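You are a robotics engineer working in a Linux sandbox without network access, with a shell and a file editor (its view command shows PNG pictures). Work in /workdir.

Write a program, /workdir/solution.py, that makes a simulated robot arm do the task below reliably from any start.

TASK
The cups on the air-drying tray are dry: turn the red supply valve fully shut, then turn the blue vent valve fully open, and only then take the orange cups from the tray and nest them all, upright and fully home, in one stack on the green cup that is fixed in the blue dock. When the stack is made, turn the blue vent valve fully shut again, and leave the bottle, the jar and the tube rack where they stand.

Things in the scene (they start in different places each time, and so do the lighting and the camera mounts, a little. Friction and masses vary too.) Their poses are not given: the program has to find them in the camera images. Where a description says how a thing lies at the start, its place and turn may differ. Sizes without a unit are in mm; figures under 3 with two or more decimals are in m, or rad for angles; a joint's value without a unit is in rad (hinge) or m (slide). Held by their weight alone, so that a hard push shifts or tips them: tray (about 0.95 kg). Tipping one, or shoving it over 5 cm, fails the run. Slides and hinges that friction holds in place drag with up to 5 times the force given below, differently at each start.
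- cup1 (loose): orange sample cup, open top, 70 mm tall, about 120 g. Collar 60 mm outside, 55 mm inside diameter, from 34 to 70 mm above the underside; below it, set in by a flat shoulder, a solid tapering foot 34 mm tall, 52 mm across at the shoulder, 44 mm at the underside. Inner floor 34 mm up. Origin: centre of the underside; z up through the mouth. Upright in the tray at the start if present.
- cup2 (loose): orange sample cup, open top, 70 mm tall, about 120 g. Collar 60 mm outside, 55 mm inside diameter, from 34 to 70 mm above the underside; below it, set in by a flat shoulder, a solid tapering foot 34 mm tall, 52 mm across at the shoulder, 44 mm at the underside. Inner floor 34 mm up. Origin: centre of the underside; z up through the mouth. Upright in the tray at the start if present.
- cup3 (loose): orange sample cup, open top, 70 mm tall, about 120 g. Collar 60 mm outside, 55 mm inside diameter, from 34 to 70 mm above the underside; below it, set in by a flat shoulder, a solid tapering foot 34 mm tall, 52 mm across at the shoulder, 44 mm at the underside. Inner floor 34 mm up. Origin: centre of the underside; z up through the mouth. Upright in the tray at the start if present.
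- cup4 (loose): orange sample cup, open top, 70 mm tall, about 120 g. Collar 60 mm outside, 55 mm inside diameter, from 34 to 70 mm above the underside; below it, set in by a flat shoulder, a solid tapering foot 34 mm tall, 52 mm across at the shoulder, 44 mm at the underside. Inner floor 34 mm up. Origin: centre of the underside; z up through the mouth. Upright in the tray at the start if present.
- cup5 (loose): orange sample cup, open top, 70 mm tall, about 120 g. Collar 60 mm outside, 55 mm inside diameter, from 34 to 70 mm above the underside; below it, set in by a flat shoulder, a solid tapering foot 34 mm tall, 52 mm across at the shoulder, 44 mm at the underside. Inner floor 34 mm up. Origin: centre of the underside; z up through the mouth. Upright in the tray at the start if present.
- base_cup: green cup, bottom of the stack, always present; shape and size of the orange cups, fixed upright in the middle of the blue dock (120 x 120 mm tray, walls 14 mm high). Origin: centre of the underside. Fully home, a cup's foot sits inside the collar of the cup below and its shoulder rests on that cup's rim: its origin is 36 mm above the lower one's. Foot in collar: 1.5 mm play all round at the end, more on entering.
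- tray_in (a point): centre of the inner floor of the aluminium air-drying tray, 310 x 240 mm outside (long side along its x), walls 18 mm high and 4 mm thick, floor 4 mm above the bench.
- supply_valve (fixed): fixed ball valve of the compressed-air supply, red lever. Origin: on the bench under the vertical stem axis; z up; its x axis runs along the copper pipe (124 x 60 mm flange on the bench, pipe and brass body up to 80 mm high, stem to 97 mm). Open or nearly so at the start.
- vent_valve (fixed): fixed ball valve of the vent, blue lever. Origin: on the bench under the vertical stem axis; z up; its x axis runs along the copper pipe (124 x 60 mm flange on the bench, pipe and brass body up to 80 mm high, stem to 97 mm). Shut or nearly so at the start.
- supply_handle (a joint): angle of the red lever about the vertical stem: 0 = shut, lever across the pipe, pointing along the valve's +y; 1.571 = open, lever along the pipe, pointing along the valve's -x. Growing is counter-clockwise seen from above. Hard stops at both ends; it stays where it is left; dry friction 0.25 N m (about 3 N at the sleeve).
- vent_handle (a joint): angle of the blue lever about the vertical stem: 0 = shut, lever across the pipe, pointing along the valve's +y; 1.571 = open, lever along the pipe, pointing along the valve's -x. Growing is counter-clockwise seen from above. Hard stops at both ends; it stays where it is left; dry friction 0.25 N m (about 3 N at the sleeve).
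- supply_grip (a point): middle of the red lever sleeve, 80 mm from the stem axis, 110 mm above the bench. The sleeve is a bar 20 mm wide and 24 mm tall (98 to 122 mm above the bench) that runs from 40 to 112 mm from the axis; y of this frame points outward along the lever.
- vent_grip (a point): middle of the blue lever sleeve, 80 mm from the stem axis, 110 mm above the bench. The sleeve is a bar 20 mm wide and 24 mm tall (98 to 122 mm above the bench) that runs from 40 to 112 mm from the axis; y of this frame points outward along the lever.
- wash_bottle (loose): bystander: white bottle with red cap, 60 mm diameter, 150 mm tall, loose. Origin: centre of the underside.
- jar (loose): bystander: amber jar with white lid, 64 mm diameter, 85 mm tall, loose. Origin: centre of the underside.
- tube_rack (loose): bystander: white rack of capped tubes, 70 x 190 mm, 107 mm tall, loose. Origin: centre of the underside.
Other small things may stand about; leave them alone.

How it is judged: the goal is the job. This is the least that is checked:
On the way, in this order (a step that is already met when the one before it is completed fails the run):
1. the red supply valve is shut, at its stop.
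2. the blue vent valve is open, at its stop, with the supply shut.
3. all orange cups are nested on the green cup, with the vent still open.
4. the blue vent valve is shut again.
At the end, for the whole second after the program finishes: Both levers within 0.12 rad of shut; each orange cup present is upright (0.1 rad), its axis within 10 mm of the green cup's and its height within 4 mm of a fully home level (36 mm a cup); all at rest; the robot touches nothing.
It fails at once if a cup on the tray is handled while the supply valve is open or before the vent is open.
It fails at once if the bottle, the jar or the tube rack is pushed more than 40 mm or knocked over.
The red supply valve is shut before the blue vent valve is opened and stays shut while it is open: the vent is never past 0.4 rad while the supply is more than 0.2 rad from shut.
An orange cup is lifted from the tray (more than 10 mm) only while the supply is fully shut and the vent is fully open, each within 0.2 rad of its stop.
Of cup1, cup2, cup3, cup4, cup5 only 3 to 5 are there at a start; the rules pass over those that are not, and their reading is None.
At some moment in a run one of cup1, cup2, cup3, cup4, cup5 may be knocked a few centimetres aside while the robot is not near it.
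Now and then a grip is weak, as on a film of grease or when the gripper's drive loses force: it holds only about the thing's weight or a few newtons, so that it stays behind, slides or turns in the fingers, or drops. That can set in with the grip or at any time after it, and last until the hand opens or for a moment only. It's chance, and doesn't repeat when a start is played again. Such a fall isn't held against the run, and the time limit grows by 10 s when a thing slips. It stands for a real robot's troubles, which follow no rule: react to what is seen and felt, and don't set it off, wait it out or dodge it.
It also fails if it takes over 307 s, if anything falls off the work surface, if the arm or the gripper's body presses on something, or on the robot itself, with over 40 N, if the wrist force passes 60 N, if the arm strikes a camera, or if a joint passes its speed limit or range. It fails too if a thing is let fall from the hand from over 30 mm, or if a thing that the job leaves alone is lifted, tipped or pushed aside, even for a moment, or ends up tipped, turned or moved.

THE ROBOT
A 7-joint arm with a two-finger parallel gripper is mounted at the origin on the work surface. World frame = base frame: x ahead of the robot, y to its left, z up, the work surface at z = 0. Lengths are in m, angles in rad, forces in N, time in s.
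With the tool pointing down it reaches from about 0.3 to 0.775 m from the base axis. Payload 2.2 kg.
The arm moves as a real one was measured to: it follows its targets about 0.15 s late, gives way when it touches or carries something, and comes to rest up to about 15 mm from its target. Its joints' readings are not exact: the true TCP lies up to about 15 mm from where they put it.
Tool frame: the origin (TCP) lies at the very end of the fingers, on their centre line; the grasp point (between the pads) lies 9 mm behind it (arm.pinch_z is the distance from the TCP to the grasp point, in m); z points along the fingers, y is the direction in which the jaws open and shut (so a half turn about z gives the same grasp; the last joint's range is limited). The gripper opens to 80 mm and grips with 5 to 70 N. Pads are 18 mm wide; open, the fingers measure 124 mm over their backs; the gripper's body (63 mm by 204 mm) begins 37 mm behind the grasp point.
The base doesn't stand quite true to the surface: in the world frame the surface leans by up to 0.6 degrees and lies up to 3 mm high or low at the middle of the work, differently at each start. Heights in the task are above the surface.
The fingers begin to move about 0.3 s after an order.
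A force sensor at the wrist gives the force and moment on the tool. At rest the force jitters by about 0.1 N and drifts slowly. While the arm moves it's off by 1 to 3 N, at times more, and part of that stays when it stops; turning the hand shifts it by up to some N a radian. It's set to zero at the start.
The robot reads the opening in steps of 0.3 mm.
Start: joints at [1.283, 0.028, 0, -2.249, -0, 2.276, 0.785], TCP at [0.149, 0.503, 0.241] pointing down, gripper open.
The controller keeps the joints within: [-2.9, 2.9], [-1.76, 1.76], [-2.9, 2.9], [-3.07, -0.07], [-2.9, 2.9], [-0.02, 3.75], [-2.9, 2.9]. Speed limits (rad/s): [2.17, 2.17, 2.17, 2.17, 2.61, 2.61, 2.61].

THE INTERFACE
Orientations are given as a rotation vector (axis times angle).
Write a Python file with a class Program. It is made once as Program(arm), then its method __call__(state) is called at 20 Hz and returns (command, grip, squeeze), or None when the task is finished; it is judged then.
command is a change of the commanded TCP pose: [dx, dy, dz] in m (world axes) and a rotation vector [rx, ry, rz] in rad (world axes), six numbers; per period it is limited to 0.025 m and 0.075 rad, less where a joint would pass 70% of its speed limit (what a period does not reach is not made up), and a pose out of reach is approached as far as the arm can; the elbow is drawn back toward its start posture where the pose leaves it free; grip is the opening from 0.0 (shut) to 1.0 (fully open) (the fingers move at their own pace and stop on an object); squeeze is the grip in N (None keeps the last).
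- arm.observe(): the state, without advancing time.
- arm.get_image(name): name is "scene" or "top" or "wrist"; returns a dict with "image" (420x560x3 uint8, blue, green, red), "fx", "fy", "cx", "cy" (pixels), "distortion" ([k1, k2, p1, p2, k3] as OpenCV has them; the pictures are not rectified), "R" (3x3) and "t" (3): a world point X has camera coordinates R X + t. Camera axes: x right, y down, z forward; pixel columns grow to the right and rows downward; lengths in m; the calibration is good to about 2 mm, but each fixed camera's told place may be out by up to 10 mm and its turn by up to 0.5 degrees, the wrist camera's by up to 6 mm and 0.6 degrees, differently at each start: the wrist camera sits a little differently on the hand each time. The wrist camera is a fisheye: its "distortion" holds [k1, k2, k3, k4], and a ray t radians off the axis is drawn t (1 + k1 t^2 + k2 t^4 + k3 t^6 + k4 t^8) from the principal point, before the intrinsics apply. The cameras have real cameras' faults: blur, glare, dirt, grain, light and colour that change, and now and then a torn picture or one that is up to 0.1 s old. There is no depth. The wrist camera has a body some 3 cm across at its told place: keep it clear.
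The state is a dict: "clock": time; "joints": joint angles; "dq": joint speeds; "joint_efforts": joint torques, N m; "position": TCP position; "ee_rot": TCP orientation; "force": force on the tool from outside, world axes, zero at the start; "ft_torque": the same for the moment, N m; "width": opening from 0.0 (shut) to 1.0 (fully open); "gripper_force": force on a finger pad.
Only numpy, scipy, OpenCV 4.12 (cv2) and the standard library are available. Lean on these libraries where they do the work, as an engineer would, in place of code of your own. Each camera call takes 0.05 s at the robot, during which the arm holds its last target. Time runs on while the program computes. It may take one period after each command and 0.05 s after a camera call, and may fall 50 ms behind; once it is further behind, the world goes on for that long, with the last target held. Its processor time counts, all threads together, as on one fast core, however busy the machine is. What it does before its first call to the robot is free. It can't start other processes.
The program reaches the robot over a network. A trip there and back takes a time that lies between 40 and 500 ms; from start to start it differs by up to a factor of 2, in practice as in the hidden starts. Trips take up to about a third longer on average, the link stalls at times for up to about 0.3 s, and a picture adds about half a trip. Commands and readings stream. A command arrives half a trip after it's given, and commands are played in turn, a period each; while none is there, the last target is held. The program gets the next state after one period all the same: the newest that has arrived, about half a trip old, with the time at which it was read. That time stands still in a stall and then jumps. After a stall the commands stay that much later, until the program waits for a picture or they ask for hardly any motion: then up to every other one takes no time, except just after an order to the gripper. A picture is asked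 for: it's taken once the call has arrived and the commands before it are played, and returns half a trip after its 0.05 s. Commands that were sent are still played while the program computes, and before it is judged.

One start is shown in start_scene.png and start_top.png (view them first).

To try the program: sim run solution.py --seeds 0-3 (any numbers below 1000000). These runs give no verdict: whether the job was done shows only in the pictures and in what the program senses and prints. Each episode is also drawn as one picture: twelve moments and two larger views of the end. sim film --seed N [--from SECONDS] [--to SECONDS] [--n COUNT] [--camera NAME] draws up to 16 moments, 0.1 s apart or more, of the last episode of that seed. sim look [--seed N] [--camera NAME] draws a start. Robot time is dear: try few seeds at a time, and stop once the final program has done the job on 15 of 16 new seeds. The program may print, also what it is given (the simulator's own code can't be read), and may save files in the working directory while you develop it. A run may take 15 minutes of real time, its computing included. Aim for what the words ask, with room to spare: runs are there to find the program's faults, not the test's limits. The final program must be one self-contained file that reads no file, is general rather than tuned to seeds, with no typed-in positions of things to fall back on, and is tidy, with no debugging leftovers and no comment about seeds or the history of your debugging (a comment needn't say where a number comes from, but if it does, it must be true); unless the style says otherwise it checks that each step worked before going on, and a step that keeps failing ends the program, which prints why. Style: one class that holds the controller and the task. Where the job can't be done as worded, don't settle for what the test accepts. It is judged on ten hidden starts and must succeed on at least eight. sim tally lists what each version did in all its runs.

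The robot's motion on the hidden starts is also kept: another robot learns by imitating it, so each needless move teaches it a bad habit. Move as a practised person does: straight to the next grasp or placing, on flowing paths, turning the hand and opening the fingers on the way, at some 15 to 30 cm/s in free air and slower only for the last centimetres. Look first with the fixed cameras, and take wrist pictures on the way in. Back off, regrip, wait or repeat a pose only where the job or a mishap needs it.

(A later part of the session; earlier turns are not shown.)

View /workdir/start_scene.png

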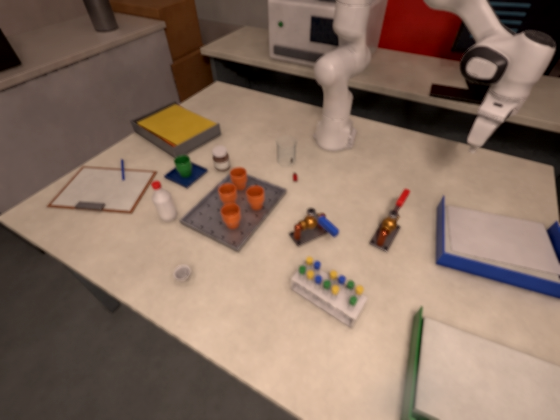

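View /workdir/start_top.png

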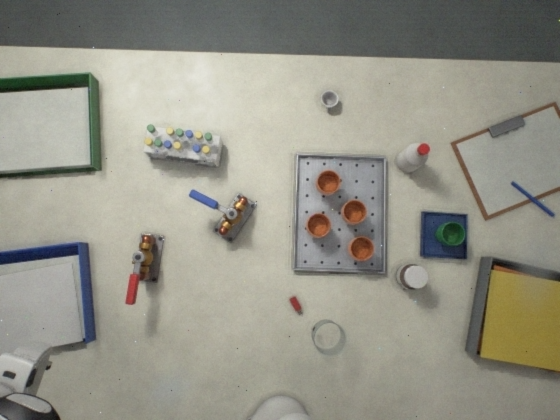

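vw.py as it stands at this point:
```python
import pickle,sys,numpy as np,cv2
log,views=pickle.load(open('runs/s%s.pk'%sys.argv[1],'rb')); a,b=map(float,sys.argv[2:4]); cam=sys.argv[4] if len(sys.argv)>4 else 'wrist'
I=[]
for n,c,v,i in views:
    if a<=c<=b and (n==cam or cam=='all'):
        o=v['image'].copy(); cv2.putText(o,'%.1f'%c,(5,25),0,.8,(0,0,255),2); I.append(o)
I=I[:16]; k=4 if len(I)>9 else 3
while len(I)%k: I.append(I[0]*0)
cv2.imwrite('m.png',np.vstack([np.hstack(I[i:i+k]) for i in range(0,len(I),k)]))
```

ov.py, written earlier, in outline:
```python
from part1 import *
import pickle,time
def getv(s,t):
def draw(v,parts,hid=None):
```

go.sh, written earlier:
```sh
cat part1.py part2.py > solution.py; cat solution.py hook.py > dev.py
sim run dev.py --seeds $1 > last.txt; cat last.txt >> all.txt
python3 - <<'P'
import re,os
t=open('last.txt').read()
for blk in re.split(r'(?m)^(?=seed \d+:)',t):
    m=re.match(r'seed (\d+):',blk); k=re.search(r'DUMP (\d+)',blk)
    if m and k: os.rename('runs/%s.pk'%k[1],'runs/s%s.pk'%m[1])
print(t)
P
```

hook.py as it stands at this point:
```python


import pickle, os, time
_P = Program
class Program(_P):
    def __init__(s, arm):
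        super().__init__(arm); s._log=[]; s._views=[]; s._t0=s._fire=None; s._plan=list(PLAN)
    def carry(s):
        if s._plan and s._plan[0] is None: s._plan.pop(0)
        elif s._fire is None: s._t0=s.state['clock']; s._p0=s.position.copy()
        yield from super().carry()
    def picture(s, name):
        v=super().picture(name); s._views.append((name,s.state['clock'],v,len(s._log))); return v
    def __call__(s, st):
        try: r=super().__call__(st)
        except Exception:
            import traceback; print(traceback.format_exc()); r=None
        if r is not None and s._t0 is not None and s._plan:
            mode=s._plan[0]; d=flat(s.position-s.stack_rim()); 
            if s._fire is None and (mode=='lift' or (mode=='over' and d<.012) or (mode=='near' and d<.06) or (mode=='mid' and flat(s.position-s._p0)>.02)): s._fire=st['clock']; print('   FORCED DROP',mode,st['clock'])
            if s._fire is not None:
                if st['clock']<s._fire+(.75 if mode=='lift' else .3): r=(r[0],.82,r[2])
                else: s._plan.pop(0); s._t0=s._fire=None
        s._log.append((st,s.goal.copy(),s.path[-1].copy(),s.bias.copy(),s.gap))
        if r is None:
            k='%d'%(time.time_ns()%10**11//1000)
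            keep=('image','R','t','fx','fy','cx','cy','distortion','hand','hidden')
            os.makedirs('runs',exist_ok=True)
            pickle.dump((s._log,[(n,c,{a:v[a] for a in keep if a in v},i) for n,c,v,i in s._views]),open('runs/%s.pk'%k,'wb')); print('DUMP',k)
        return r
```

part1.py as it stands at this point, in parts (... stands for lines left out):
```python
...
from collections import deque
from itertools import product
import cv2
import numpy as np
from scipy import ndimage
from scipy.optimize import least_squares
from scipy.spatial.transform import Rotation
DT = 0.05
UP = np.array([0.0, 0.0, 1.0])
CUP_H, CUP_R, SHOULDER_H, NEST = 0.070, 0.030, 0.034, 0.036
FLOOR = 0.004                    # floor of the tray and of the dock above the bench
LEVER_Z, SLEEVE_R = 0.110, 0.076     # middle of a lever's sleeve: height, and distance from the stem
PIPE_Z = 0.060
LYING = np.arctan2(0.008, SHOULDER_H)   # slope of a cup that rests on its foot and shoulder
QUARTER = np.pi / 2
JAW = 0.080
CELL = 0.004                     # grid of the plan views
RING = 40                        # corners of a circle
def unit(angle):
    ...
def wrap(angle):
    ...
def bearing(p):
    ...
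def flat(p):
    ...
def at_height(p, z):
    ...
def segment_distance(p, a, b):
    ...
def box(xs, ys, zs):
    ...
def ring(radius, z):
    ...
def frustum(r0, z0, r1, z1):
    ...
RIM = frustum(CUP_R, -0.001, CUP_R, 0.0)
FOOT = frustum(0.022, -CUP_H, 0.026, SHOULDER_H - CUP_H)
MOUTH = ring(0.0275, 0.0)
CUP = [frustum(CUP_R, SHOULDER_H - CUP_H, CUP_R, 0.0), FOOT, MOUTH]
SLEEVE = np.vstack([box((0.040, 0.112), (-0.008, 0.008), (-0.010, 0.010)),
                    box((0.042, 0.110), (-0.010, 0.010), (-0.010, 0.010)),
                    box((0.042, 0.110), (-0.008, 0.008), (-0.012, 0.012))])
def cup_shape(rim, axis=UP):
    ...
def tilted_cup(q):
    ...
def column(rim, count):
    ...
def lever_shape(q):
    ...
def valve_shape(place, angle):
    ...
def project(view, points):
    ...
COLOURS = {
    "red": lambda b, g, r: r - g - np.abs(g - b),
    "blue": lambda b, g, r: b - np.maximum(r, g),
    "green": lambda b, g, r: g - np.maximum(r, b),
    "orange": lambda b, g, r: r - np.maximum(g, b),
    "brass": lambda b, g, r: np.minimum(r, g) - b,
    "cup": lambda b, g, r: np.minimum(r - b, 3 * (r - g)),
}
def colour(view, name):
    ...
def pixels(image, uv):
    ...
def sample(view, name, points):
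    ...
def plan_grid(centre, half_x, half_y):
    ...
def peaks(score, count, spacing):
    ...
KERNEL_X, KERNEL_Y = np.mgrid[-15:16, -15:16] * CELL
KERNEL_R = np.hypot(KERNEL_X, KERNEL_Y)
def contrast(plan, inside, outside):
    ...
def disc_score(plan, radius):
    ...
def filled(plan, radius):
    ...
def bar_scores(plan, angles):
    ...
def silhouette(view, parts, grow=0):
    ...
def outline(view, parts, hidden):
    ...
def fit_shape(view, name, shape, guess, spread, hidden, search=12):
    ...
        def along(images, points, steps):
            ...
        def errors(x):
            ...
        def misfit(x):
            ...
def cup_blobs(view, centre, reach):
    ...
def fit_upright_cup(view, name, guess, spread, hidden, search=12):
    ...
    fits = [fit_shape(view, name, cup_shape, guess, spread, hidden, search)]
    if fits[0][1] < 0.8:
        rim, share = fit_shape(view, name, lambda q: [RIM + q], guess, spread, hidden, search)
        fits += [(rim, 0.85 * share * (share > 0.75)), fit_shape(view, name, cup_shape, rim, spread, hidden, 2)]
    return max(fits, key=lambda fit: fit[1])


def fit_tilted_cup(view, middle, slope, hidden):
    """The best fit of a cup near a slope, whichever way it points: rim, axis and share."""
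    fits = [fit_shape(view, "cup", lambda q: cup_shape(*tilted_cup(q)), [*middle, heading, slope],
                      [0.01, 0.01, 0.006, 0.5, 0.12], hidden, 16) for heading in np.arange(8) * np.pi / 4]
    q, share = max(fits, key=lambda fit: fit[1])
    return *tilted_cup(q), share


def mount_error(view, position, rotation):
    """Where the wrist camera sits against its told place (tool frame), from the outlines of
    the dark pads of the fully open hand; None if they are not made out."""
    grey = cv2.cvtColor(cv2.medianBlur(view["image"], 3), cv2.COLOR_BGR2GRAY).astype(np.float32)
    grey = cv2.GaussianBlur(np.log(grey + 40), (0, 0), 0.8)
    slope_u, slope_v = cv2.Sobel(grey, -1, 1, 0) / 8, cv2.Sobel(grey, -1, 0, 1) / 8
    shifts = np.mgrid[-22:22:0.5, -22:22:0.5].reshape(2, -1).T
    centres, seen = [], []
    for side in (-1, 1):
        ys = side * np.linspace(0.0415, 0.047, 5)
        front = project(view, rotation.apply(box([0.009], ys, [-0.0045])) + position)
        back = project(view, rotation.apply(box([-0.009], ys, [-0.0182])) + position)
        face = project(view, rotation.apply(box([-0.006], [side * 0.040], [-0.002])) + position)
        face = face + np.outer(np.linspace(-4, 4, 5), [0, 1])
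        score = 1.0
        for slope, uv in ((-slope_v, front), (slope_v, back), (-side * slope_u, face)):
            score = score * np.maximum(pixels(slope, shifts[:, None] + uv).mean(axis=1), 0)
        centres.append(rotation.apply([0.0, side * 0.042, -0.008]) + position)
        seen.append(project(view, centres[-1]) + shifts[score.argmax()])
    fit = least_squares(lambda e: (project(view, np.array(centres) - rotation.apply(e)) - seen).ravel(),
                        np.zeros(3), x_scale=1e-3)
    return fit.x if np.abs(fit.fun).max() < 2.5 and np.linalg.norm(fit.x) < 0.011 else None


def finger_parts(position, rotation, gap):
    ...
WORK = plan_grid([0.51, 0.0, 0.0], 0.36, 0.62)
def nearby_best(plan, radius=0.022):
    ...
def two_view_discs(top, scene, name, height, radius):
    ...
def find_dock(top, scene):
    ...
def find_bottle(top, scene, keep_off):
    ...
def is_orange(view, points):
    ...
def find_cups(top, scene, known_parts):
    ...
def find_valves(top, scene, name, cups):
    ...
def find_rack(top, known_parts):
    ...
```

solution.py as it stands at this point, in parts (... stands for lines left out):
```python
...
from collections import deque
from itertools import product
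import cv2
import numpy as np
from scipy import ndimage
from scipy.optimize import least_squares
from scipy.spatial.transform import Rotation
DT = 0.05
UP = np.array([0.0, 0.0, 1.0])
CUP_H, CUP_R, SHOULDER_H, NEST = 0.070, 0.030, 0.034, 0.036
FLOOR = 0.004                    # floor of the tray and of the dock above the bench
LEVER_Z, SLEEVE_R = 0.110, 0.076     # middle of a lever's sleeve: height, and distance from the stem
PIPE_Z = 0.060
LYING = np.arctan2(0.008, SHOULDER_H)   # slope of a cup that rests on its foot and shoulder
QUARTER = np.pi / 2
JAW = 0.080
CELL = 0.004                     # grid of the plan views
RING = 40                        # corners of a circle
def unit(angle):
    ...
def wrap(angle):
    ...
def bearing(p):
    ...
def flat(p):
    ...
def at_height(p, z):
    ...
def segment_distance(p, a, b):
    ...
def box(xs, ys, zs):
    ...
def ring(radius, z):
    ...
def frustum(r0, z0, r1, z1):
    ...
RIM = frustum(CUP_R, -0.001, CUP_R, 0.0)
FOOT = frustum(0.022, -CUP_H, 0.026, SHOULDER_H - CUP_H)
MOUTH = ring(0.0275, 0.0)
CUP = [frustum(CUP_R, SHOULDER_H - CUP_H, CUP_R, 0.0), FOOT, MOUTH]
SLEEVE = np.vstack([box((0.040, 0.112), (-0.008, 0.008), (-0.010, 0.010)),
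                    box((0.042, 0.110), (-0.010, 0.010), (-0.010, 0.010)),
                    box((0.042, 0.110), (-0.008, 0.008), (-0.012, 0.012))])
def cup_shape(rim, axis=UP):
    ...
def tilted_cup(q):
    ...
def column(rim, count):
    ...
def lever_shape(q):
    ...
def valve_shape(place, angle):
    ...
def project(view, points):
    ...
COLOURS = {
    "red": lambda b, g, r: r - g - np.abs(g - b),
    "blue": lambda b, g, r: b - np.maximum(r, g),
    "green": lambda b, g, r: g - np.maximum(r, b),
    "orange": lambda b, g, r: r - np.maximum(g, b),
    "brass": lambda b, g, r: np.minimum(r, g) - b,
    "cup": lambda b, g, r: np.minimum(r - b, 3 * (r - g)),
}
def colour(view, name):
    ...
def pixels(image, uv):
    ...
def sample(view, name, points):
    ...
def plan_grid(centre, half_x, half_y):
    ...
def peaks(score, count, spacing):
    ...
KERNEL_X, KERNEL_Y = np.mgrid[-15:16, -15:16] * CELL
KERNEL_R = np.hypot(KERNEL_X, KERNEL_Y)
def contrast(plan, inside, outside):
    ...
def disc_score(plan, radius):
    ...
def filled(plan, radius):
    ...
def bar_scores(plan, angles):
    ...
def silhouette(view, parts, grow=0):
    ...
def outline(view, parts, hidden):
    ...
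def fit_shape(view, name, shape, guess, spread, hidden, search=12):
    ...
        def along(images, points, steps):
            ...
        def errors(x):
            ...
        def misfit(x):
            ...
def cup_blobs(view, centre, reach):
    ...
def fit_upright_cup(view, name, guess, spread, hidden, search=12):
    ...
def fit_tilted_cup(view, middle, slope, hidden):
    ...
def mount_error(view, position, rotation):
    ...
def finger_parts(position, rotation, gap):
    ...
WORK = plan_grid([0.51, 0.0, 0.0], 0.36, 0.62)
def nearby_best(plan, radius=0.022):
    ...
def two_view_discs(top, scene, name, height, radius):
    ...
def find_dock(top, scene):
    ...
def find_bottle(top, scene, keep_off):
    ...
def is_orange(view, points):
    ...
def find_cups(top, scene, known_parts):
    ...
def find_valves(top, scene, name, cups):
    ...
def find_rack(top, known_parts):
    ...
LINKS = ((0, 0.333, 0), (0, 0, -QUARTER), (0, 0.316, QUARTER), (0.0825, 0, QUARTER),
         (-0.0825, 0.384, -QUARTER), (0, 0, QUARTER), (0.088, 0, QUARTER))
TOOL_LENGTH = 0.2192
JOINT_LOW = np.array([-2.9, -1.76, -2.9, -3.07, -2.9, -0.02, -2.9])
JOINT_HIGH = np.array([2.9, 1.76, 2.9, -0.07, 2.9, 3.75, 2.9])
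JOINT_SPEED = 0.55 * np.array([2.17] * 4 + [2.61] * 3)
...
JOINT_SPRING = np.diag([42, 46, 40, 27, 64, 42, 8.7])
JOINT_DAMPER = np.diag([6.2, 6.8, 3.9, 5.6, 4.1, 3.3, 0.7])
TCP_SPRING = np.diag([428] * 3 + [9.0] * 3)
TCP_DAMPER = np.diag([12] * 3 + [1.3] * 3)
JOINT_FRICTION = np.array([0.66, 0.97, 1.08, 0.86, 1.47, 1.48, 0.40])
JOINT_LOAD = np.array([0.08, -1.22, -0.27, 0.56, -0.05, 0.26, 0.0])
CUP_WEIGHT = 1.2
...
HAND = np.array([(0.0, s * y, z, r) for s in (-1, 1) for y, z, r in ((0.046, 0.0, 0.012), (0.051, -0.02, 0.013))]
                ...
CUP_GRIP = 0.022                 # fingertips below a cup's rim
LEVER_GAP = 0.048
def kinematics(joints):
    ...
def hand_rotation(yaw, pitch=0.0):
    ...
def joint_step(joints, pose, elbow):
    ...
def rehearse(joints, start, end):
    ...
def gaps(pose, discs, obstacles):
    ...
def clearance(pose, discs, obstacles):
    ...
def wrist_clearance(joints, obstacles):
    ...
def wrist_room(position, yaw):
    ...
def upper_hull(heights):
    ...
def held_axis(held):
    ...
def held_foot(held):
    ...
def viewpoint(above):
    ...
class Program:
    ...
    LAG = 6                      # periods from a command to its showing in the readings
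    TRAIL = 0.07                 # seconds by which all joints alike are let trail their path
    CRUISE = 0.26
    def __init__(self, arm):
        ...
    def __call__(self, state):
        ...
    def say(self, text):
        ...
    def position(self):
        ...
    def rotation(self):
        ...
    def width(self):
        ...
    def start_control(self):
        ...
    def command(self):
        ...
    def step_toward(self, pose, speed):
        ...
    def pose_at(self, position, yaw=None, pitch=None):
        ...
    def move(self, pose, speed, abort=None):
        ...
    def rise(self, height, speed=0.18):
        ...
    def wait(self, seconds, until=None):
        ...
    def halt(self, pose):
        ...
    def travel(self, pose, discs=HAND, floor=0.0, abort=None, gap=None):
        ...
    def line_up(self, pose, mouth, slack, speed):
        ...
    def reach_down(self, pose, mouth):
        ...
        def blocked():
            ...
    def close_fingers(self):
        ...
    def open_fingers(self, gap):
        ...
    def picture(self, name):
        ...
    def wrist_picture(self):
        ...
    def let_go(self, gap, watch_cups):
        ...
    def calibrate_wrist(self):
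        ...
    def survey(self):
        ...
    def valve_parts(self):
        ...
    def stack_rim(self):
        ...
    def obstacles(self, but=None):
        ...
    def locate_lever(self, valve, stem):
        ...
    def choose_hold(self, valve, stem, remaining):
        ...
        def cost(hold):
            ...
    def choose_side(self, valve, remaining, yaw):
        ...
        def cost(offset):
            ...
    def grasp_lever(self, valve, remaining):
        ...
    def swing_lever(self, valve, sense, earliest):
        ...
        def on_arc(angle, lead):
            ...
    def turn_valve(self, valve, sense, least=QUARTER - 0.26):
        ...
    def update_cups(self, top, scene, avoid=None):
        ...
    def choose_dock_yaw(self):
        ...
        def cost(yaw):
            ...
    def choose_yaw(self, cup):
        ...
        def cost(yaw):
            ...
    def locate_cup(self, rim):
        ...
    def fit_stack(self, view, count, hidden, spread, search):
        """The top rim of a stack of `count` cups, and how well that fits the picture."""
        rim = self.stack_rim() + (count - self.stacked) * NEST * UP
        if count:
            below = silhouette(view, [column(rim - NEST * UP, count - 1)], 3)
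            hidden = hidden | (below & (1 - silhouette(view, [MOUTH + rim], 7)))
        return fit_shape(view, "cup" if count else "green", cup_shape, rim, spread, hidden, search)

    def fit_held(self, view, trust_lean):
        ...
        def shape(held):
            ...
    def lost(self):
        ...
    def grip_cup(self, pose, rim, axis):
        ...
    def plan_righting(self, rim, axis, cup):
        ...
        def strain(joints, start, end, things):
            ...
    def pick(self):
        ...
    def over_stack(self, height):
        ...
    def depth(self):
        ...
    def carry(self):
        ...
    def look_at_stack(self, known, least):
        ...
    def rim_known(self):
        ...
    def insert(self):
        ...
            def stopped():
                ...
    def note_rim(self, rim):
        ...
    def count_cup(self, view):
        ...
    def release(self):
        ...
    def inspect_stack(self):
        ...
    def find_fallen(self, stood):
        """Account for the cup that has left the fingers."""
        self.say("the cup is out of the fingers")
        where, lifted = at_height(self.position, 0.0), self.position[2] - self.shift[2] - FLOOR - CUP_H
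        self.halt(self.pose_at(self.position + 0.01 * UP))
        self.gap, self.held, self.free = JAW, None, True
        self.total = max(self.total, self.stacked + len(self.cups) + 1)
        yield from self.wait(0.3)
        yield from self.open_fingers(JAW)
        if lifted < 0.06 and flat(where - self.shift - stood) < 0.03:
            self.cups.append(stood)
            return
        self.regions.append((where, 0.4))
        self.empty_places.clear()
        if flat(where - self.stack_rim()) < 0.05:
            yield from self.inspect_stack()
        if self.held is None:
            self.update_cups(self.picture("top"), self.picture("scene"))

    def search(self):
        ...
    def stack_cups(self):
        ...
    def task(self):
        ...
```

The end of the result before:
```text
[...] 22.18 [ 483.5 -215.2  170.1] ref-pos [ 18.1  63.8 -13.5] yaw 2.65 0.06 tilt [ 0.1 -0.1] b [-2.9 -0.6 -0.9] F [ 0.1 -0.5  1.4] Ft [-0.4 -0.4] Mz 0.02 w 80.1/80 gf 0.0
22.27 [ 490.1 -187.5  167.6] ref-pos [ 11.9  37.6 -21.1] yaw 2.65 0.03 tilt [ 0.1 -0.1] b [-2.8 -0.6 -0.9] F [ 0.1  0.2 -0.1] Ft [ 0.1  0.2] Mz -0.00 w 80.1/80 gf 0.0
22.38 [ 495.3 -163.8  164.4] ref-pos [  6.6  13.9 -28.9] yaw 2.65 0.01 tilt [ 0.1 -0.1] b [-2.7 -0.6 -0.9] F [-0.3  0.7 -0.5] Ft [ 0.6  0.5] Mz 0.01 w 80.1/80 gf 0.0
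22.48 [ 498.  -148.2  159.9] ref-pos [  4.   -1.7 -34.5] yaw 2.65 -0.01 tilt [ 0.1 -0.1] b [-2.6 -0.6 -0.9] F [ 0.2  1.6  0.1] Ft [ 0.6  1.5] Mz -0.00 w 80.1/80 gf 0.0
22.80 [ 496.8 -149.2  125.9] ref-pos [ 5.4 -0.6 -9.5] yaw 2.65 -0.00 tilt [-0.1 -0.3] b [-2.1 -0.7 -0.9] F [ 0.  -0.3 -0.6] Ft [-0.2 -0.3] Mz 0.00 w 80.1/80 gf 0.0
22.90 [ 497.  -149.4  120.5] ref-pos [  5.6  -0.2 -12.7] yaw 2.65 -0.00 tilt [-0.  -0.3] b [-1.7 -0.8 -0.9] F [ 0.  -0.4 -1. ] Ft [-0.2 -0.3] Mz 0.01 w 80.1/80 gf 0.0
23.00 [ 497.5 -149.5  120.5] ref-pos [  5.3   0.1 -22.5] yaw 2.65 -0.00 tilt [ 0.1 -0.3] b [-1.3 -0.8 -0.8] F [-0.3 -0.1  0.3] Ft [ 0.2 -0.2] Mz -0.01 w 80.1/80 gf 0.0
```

```bash
cd /workdir && python3 - <<'P'
s=open('part2.py').read()
def rep(a,b):
    global s
    assert s.count(a)==1,(s.count(a),a)
    s=s.replace(a,b)
rep("        self.halt(self.pose_at(self.position + 0.01 * UP))\n","        self.halt(self.pose_at(at_height(self.goal, max(self.goal[2], self.position[2] + 0.01))))\n")
rep('''        return fit_shape(view, "cup" if count else "green", cup_shape, rim, spread, hidden, search)
''','''        name = "cup" if count else "green"
        if self.held is None:
            return fit_upright_cup(view, name, rim, spread, hidden, search)
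        return fit_shape(view, name, cup_shape, rim, spread, hidden, search)
''')
open('part2.py','w').write(s)
P
sed -i "s/(mode=='near' and d<.06)/(mode=='near' and d<.06) or (mode=='far' and d<.13)/" hook.py
bash go.sh 12,23 "'mid',None,'far'" | grep -v "lever fit\|after:\|enter off\|turned"
```

```text
seed 12: ran (24.9 s, 1.21 s of it while the program computed)
  peaks (forces smoothed over 0.04 s; joint_speed as a share of its limit): {'wrist_N': 19.92, 'joint_speed': 0.56}
  printed:
       0.6 s  5 cups on the tray
       8.0 s  supply valve shut: at its stop after 1.42 rad
      13.7 s  vent valve open: at its stop after 1.51 rad
      16.4 s  cup fit [ 0.5072 -0.0896  0.081 ] [-0.0051  0.0055  0.0094] 0.85
      17.6 s  grip 0.0598 force 30.3
       FORCED DROP mid 18.575
      19.5 s  the cup is out of the fingers
      21.2 s  placed fit [ 0.0086 -0.0045  0.0036] 0.09
      23.0 s  cup fit [ 0.5738 -0.2195  0.0836] [-0.0175 -0.0019  0.0027] 0.30
      23.0 s  lying fit [ 0.6166 -0.2177  0.0452] [0.83 0.51 0.24] 1.00
      23.0 s  the cup lies on its side
      23.0 s  righting cost 6.75 [ 0.60422327 -0.22537175  0.03465108  0.55318545 -0.        ] 0.39999999999999947
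      23.0 s  stopped: a cup lies where the hand cannot take it and stand it up
    DUMP 11956316
seed 23: ran (68.4 s, 3.5 s of it while the program computed)
  peaks (forces smoothed over 0.04 s; joint_speed as a share of its limit): {'wrist_N': 53.36, 'joint_speed': 0.66}
  printed:
       0.6 s  4 cups on the tray
       9.2 s  supply valve shut: at its stop after 1.60 rad
      15.8 s  vent valve open: at its stop after 1.53 rad
      18.8 s  cup fit [ 0.4842 -0.1705  0.0807] [0.012  0.0007 0.0042] 0.85
      20.2 s  grip 0.0607 force 30.3
       FORCED DROP mid 21.1417
      22.2 s  the cup is out of the fingers
      24.0 s  placed fit [ 0.0061 -0.0019  0.0039] 0.00
      25.6 s  cup fit [ 0.4998 -0.2762  0.0693] [-0.0124  0.0103 -0.0114] 0.44
      25.6 s  lying fit [ 0.5072 -0.255   0.0444] [-0.12  0.97  0.2 ] 0.97
      25.6 s  the cup lies on its side
      25.6 s  righting cost 0.38 [ 0.50940977 -0.2729656   0.03519718  1.69255359 -0.5       ] 1.1999999999999993
      28.9 s  grip 0.0595 force 29.9
      31.7 s  held [ 0.013   0.     -0.0186  0.873 ] -> [ 1.50e-02 -3.00e-04 -2.35e-02  8.72e-01] 0.88
      31.7 s  stack fit [ 0.5261 -0.3865  0.0805] [-0.0101  0.004  -0.0002] 1.00
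      32.7 s  held [ 1.50e-02 -3.00e-04 -2.35e-02  8.72e-01] -> [ 1.460e-02 -5.000e-04 -2.380e-02  8.706e-01] 0.91
      32.7 s  stack fit [ 0.5261 -0.3865  0.0805] [0. 0. 0.] 0.00
      34.0 s  seat depth 0.0306 off [0.0005 0.0006 0.001 ] force [-3.1  0.9  9.1]
      34.8 s  placed fit [0.0016 0.0007 0.0033] 0.94
      34.8 s  cup 1 is nested
      36.8 s  cup fit [ 0.5774 -0.146   0.0843] [-0.0028 -0.0036  0.0036] 0.85
      38.1 s  grip 0.0598 force 30.0
       FORCED DROP far 39.5083
      40.4 s  held [ 0.0002  0.     -0.0233 -0.0035] -> [ 0.0065 -0.0028 -0.0192 -0.0051] 0.18
      40.4 s  stack fit [ 0.5302 -0.3859  0.1201] [ 0.0026 -0.0002  0.0003] 0.68
      40.6 s  seat depth -0.0242 off [-0.0034  0.0014  0.001 ] force [-0.3  0.1  0.2]
      40.6 s  the cup is out of the fingers
      42.3 s  placed fit [-0.0085  0.0071 -0.0079] 0.24
      42.6 s  placed fit [-0.0092  0.0065 -0.0051] 0.25
      42.6 s  askew fit [-0.0145 -0.0106  0.0531] [-0.18 -0.29  0.94] 0.50
      44.5 s  cup fit [ 0.3882 -0.5659  0.0793] [-0.0411 -0.0439 -0.005 ] 0.16
      44.5 s  lying fit [ 0.4186 -0.6175  0.0525] [-0.09 -0.97  0.25] 0.32
      45.0 s  cup fit [ 0.4015 -0.5521  0.082 ] [-0.0278 -0.0301 -0.0023] 0.12
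      45.0 s  lying fit [ 0.4185 -0.6213  0.051 ] [-0.1  -0.96  0.26] 0.41
      45.0 s  cup fit [ 0.5042 -0.5191  0.0842] [ 0.0748  0.0029 -0.0002] 0.14
      45.0 s  cup fit [ 0.4122 -0.6065  0.082 ] [-0.0171 -0.0844 -0.0024] 0.14
      45.5 s  cup fit [ 0.4021 -0.5541  0.0775] [-0.0272 -0.0321 -0.0069] 0.15
      45.5 s  lying fit [ 0.4183 -0.6211  0.0519] [-0.1  -0.96  0.27] 0.39
      45.5 s  cup fit [ 0.5046 -0.5211  0.0843] [ 0.0752  0.001  -0.0001] 0.12
      45.5 s  cup fit [ 0.3326 -0.5412  0.0668] [-0.0967 -0.0191 -0.0175] 0.15
      45.9 s  no cup where one was expected
      48.5 s  cup fit [ 0.469  -0.1284  0.0778] [ 0.0036  0.0016 -0.0065] 0.81
      49.9 s  grip 0.0601 force 29.7
      52.1 s  held [ 0.0012  0.     -0.0242  0.0012] -> [ 0.002  -0.0002 -0.0263  0.038 ] 0.78
      52.1 s  stack fit [ 0.523  -0.3867  0.1198] [-0.0073 -0.0008 -0.0003] 0.12
      52.5 s  seat depth -0.0455 off [ 0.0024 -0.0008  0.001 ] force [-2.9  5.1 23.5]
      52.5 s  the cup is not home; looking again
      53.2 s  held [ 0.002  -0.0002 -0.0263  0.038 ] -> [ 0.0025 -0.0001 -0.0264  0.0459] 0.77
      53.2 s  stack fit [ 0.5172 -0.3838  0.1196] [-0.013   0.0021 -0.0005] 0.25
      53.7 s  seat depth -0.0396 off [-0.0002  0.0036  0.001 ] force [-4.1  7.5 27.4]
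      53.7 s  the cup is not home; looking again
      54.4 s  held [ 0.0025 -0.0001 -0.0264  0.0459] -> [ 0.0019 -0.0003 -0.0273 -0.0193] 0.84
      54.4 s  stack fit [ 0.5249 -0.3831  0.1197] [-0.0053  0.0029 -0.0004] 0.33
      57.9 s  seat depth -0.0116 off [0.0035 0.0037 0.001 ] force [-0.9 24.9 38.9]
      57.9 s  the cup is not home; looking again
      58.4 s  held [ 0.0019 -0.0003 -0.0273 -0.0193] -> [ 0.0003  0.     -0.0271 -0.2794] 0.58
      58.4 s  stack fit [ 0.5302 -0.3859  0.1201] [0. 0. 0.] 0.00
      62.2 s  seat depth -0.0009 off [0.0024 0.0008 0.001 ] force [ 2.  -4.2 12.9]
      62.2 s  the cup is not home; looking again
      62.8 s  held [ 0.0003  0.     -0.0271 -0.2794] -> [ 0.0005 -0.001  -0.0327 -0.383 ] 0.43
      62.8 s  stack fit [ 0.5302 -0.3859  0.1201] [0. 0. 0.] 0.00
      65.0 s  seat depth 0.0063 off [-0.0007  0.0022  0.001 ] force [-0.1  2.2  7.6]
      65.0 s  the cup is not home; looking again
      65.7 s  held [ 0.0003  0.     -0.0271 -0.2794] -> [ 0.0056 -0.0005 -0.0348 -0.258 ] 0.30
      65.7 s  stack fit [ 0.5293 -0.3833  0.1212] [-0.0009  0.0026  0.0012] 0.73
      66.5 s  seat depth 0.0067 off [-0.0022  0.0013  0.001 ] force [0.9 0.4 6. ]
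      66.5 s  the cup is not home; looking again
      67.0 s  stopped: the cup does not go into the stack
    DUMP 24693160
seed 12 drawn, picture: /workdir/pics/film_42_12.png
seed 23 drawn, picture: /workdir/pics/film_42_23.png
2 run
```

```bash
cd /workdir && python3 vw.py 23 39 54 all
```

View /workdir/m.png

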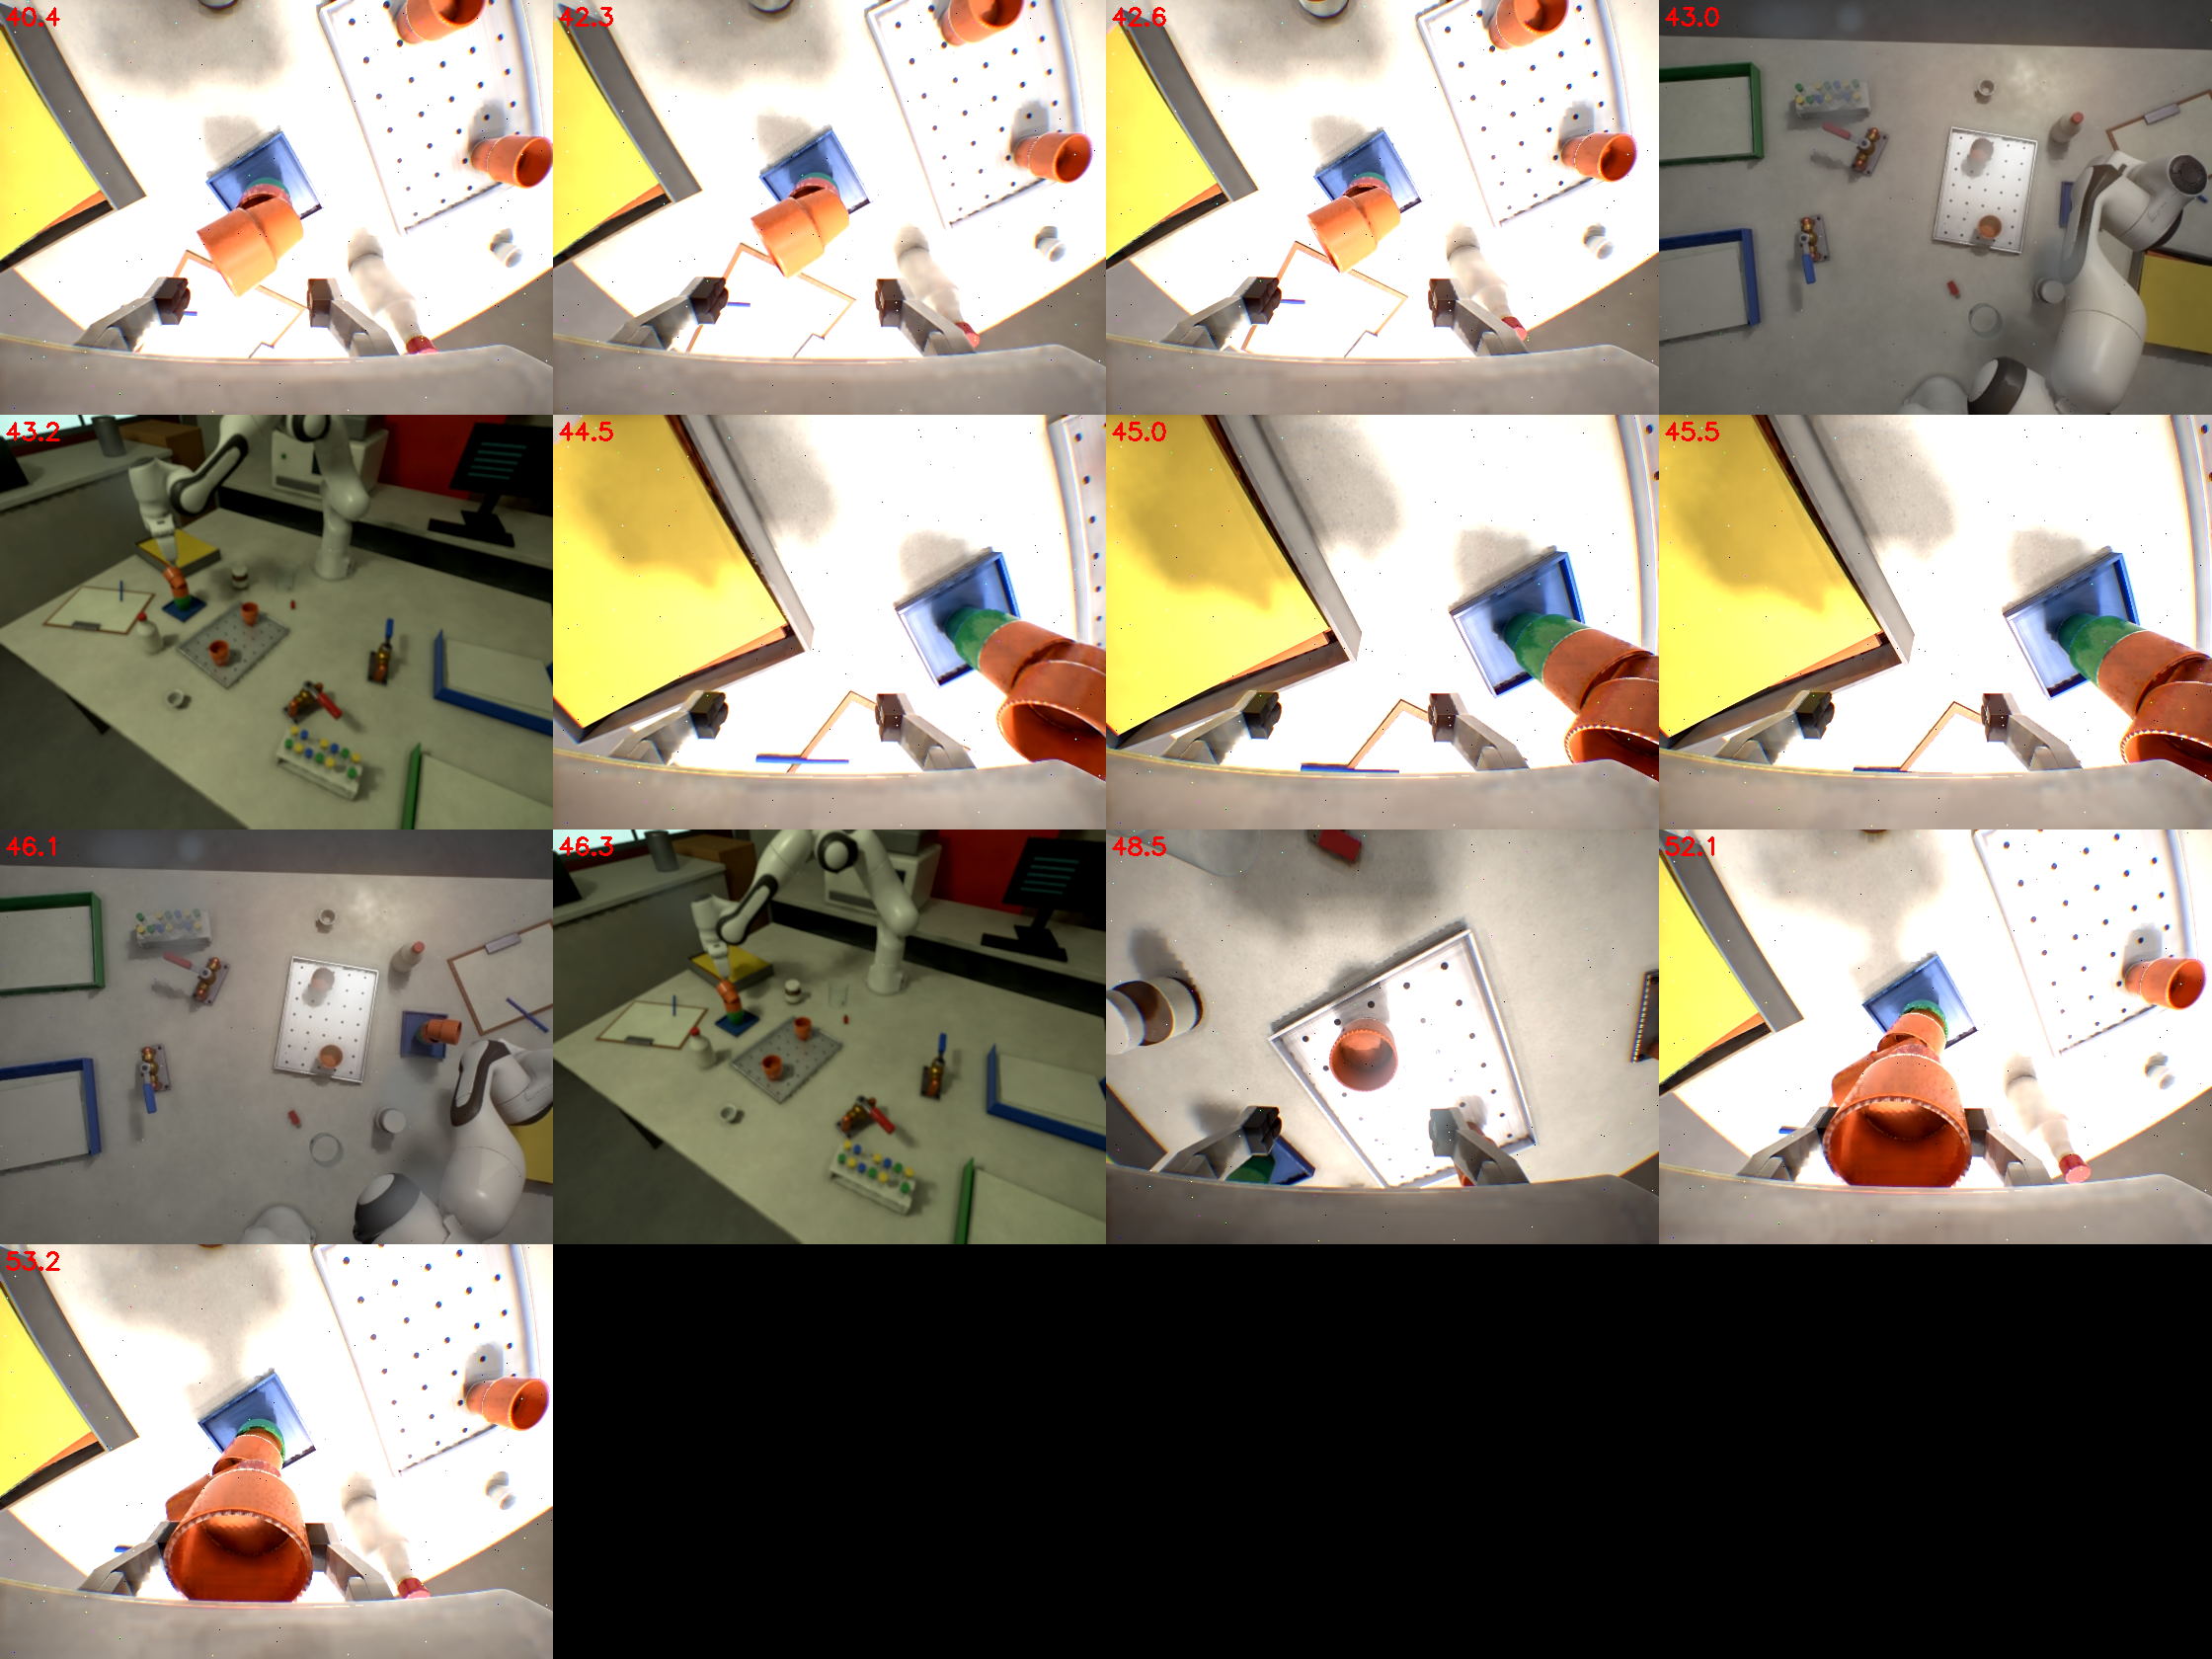

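```bash
cd /workdir && python3 - <<'P'
s=open('part1.py').read()
def rep(a,b):
    global s
    assert s.count(a)==1,(s.count(a),a)
    s=s.replace(a,b)
a=s.index("def fit_tilted_cup"); b=s.index("def mount_error")
s=s[:a]+'''def fit_tilted_cup(view, middle, slope, hidden, overhang=0.0):
    """The best fit of a cup near a slope, whichever way it points: rim, axis and share.
    Its middle lies `overhang` from the given one, toward its mouth."""
    fits = [fit_shape(view, "cup", lambda q: cup_shape(*tilted_cup(q)), [*(middle + overhang * unit(a)), a, slope],
                      [0.01, 0.01, 0.006, 0.5, 0.12], hidden, 16) for a in np.arange(8) * np.pi / 4]
    q, share = max(fits, key=lambda fit: fit[1])
    return *tilted_cup(q), share


'''+s[b:]
open('part1.py','w').write(s)
P
cat > o6.py <<'P'
from ov import *
out=[]; rim=np.array([.5276,-.3857,.0838+.036])
for t in (42.3,42.6):
    v=getv(23,t)
    for hid in (v['hidden'],v['hidden']|(silhouette(v,[column(rim,1)],2)&(1-silhouette(v,[frustum(.03,0,.045,.05)+rim])))):
      for slope,h,ov in ((1.3,.022,.005),(1.05,.028,.012)):
        t0=time.time(); r,a,sh=fit_tilted_cup(v,rim+h*UP,slope,hid,ov); print((r-.035*a-rim)*1e3,a*100,sh,time.time()-t0); out.append(draw(v,cup_shape(r,a),hid))
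grid(out)
P
python3 o6.py
```

View /workdir/m.png

```text
[-7.2 -1.9 16.8] [ -9.5 -28.9  95.3] 0.4772727272727273 0.38686704635620117
[-3.5 -1.6 19. ] [-23.9 -28.4  92.9] 0.4157303370786517 0.40239429473876953
[-4.7 -1.8 17.2] [-16.2 -29.   94.3] 0.43820224719101125 0.415938138961792
[-3.5 -1.6 19. ] [-23.9 -28.4  92.9] 0.4157303370786517 0.35311055183410645
[-6.2 -0.2 22.1] [-22.3 -27.9  93.4] 0.4823529411764706 0.35944151878356934
[-2.6 -2.1 19.7] [-26.9 -27.5  92.3] 0.4578313253012048 0.2877166271209717
[-6.2 -0.2 22.1] [-22.3 -27.9  93.4] 0.4823529411764706 0.2825276851654053
[-2.6 -2.1 19.7] [-26.9 -27.5  92.3] 0.4578313253012048 0.3674509525299072
```

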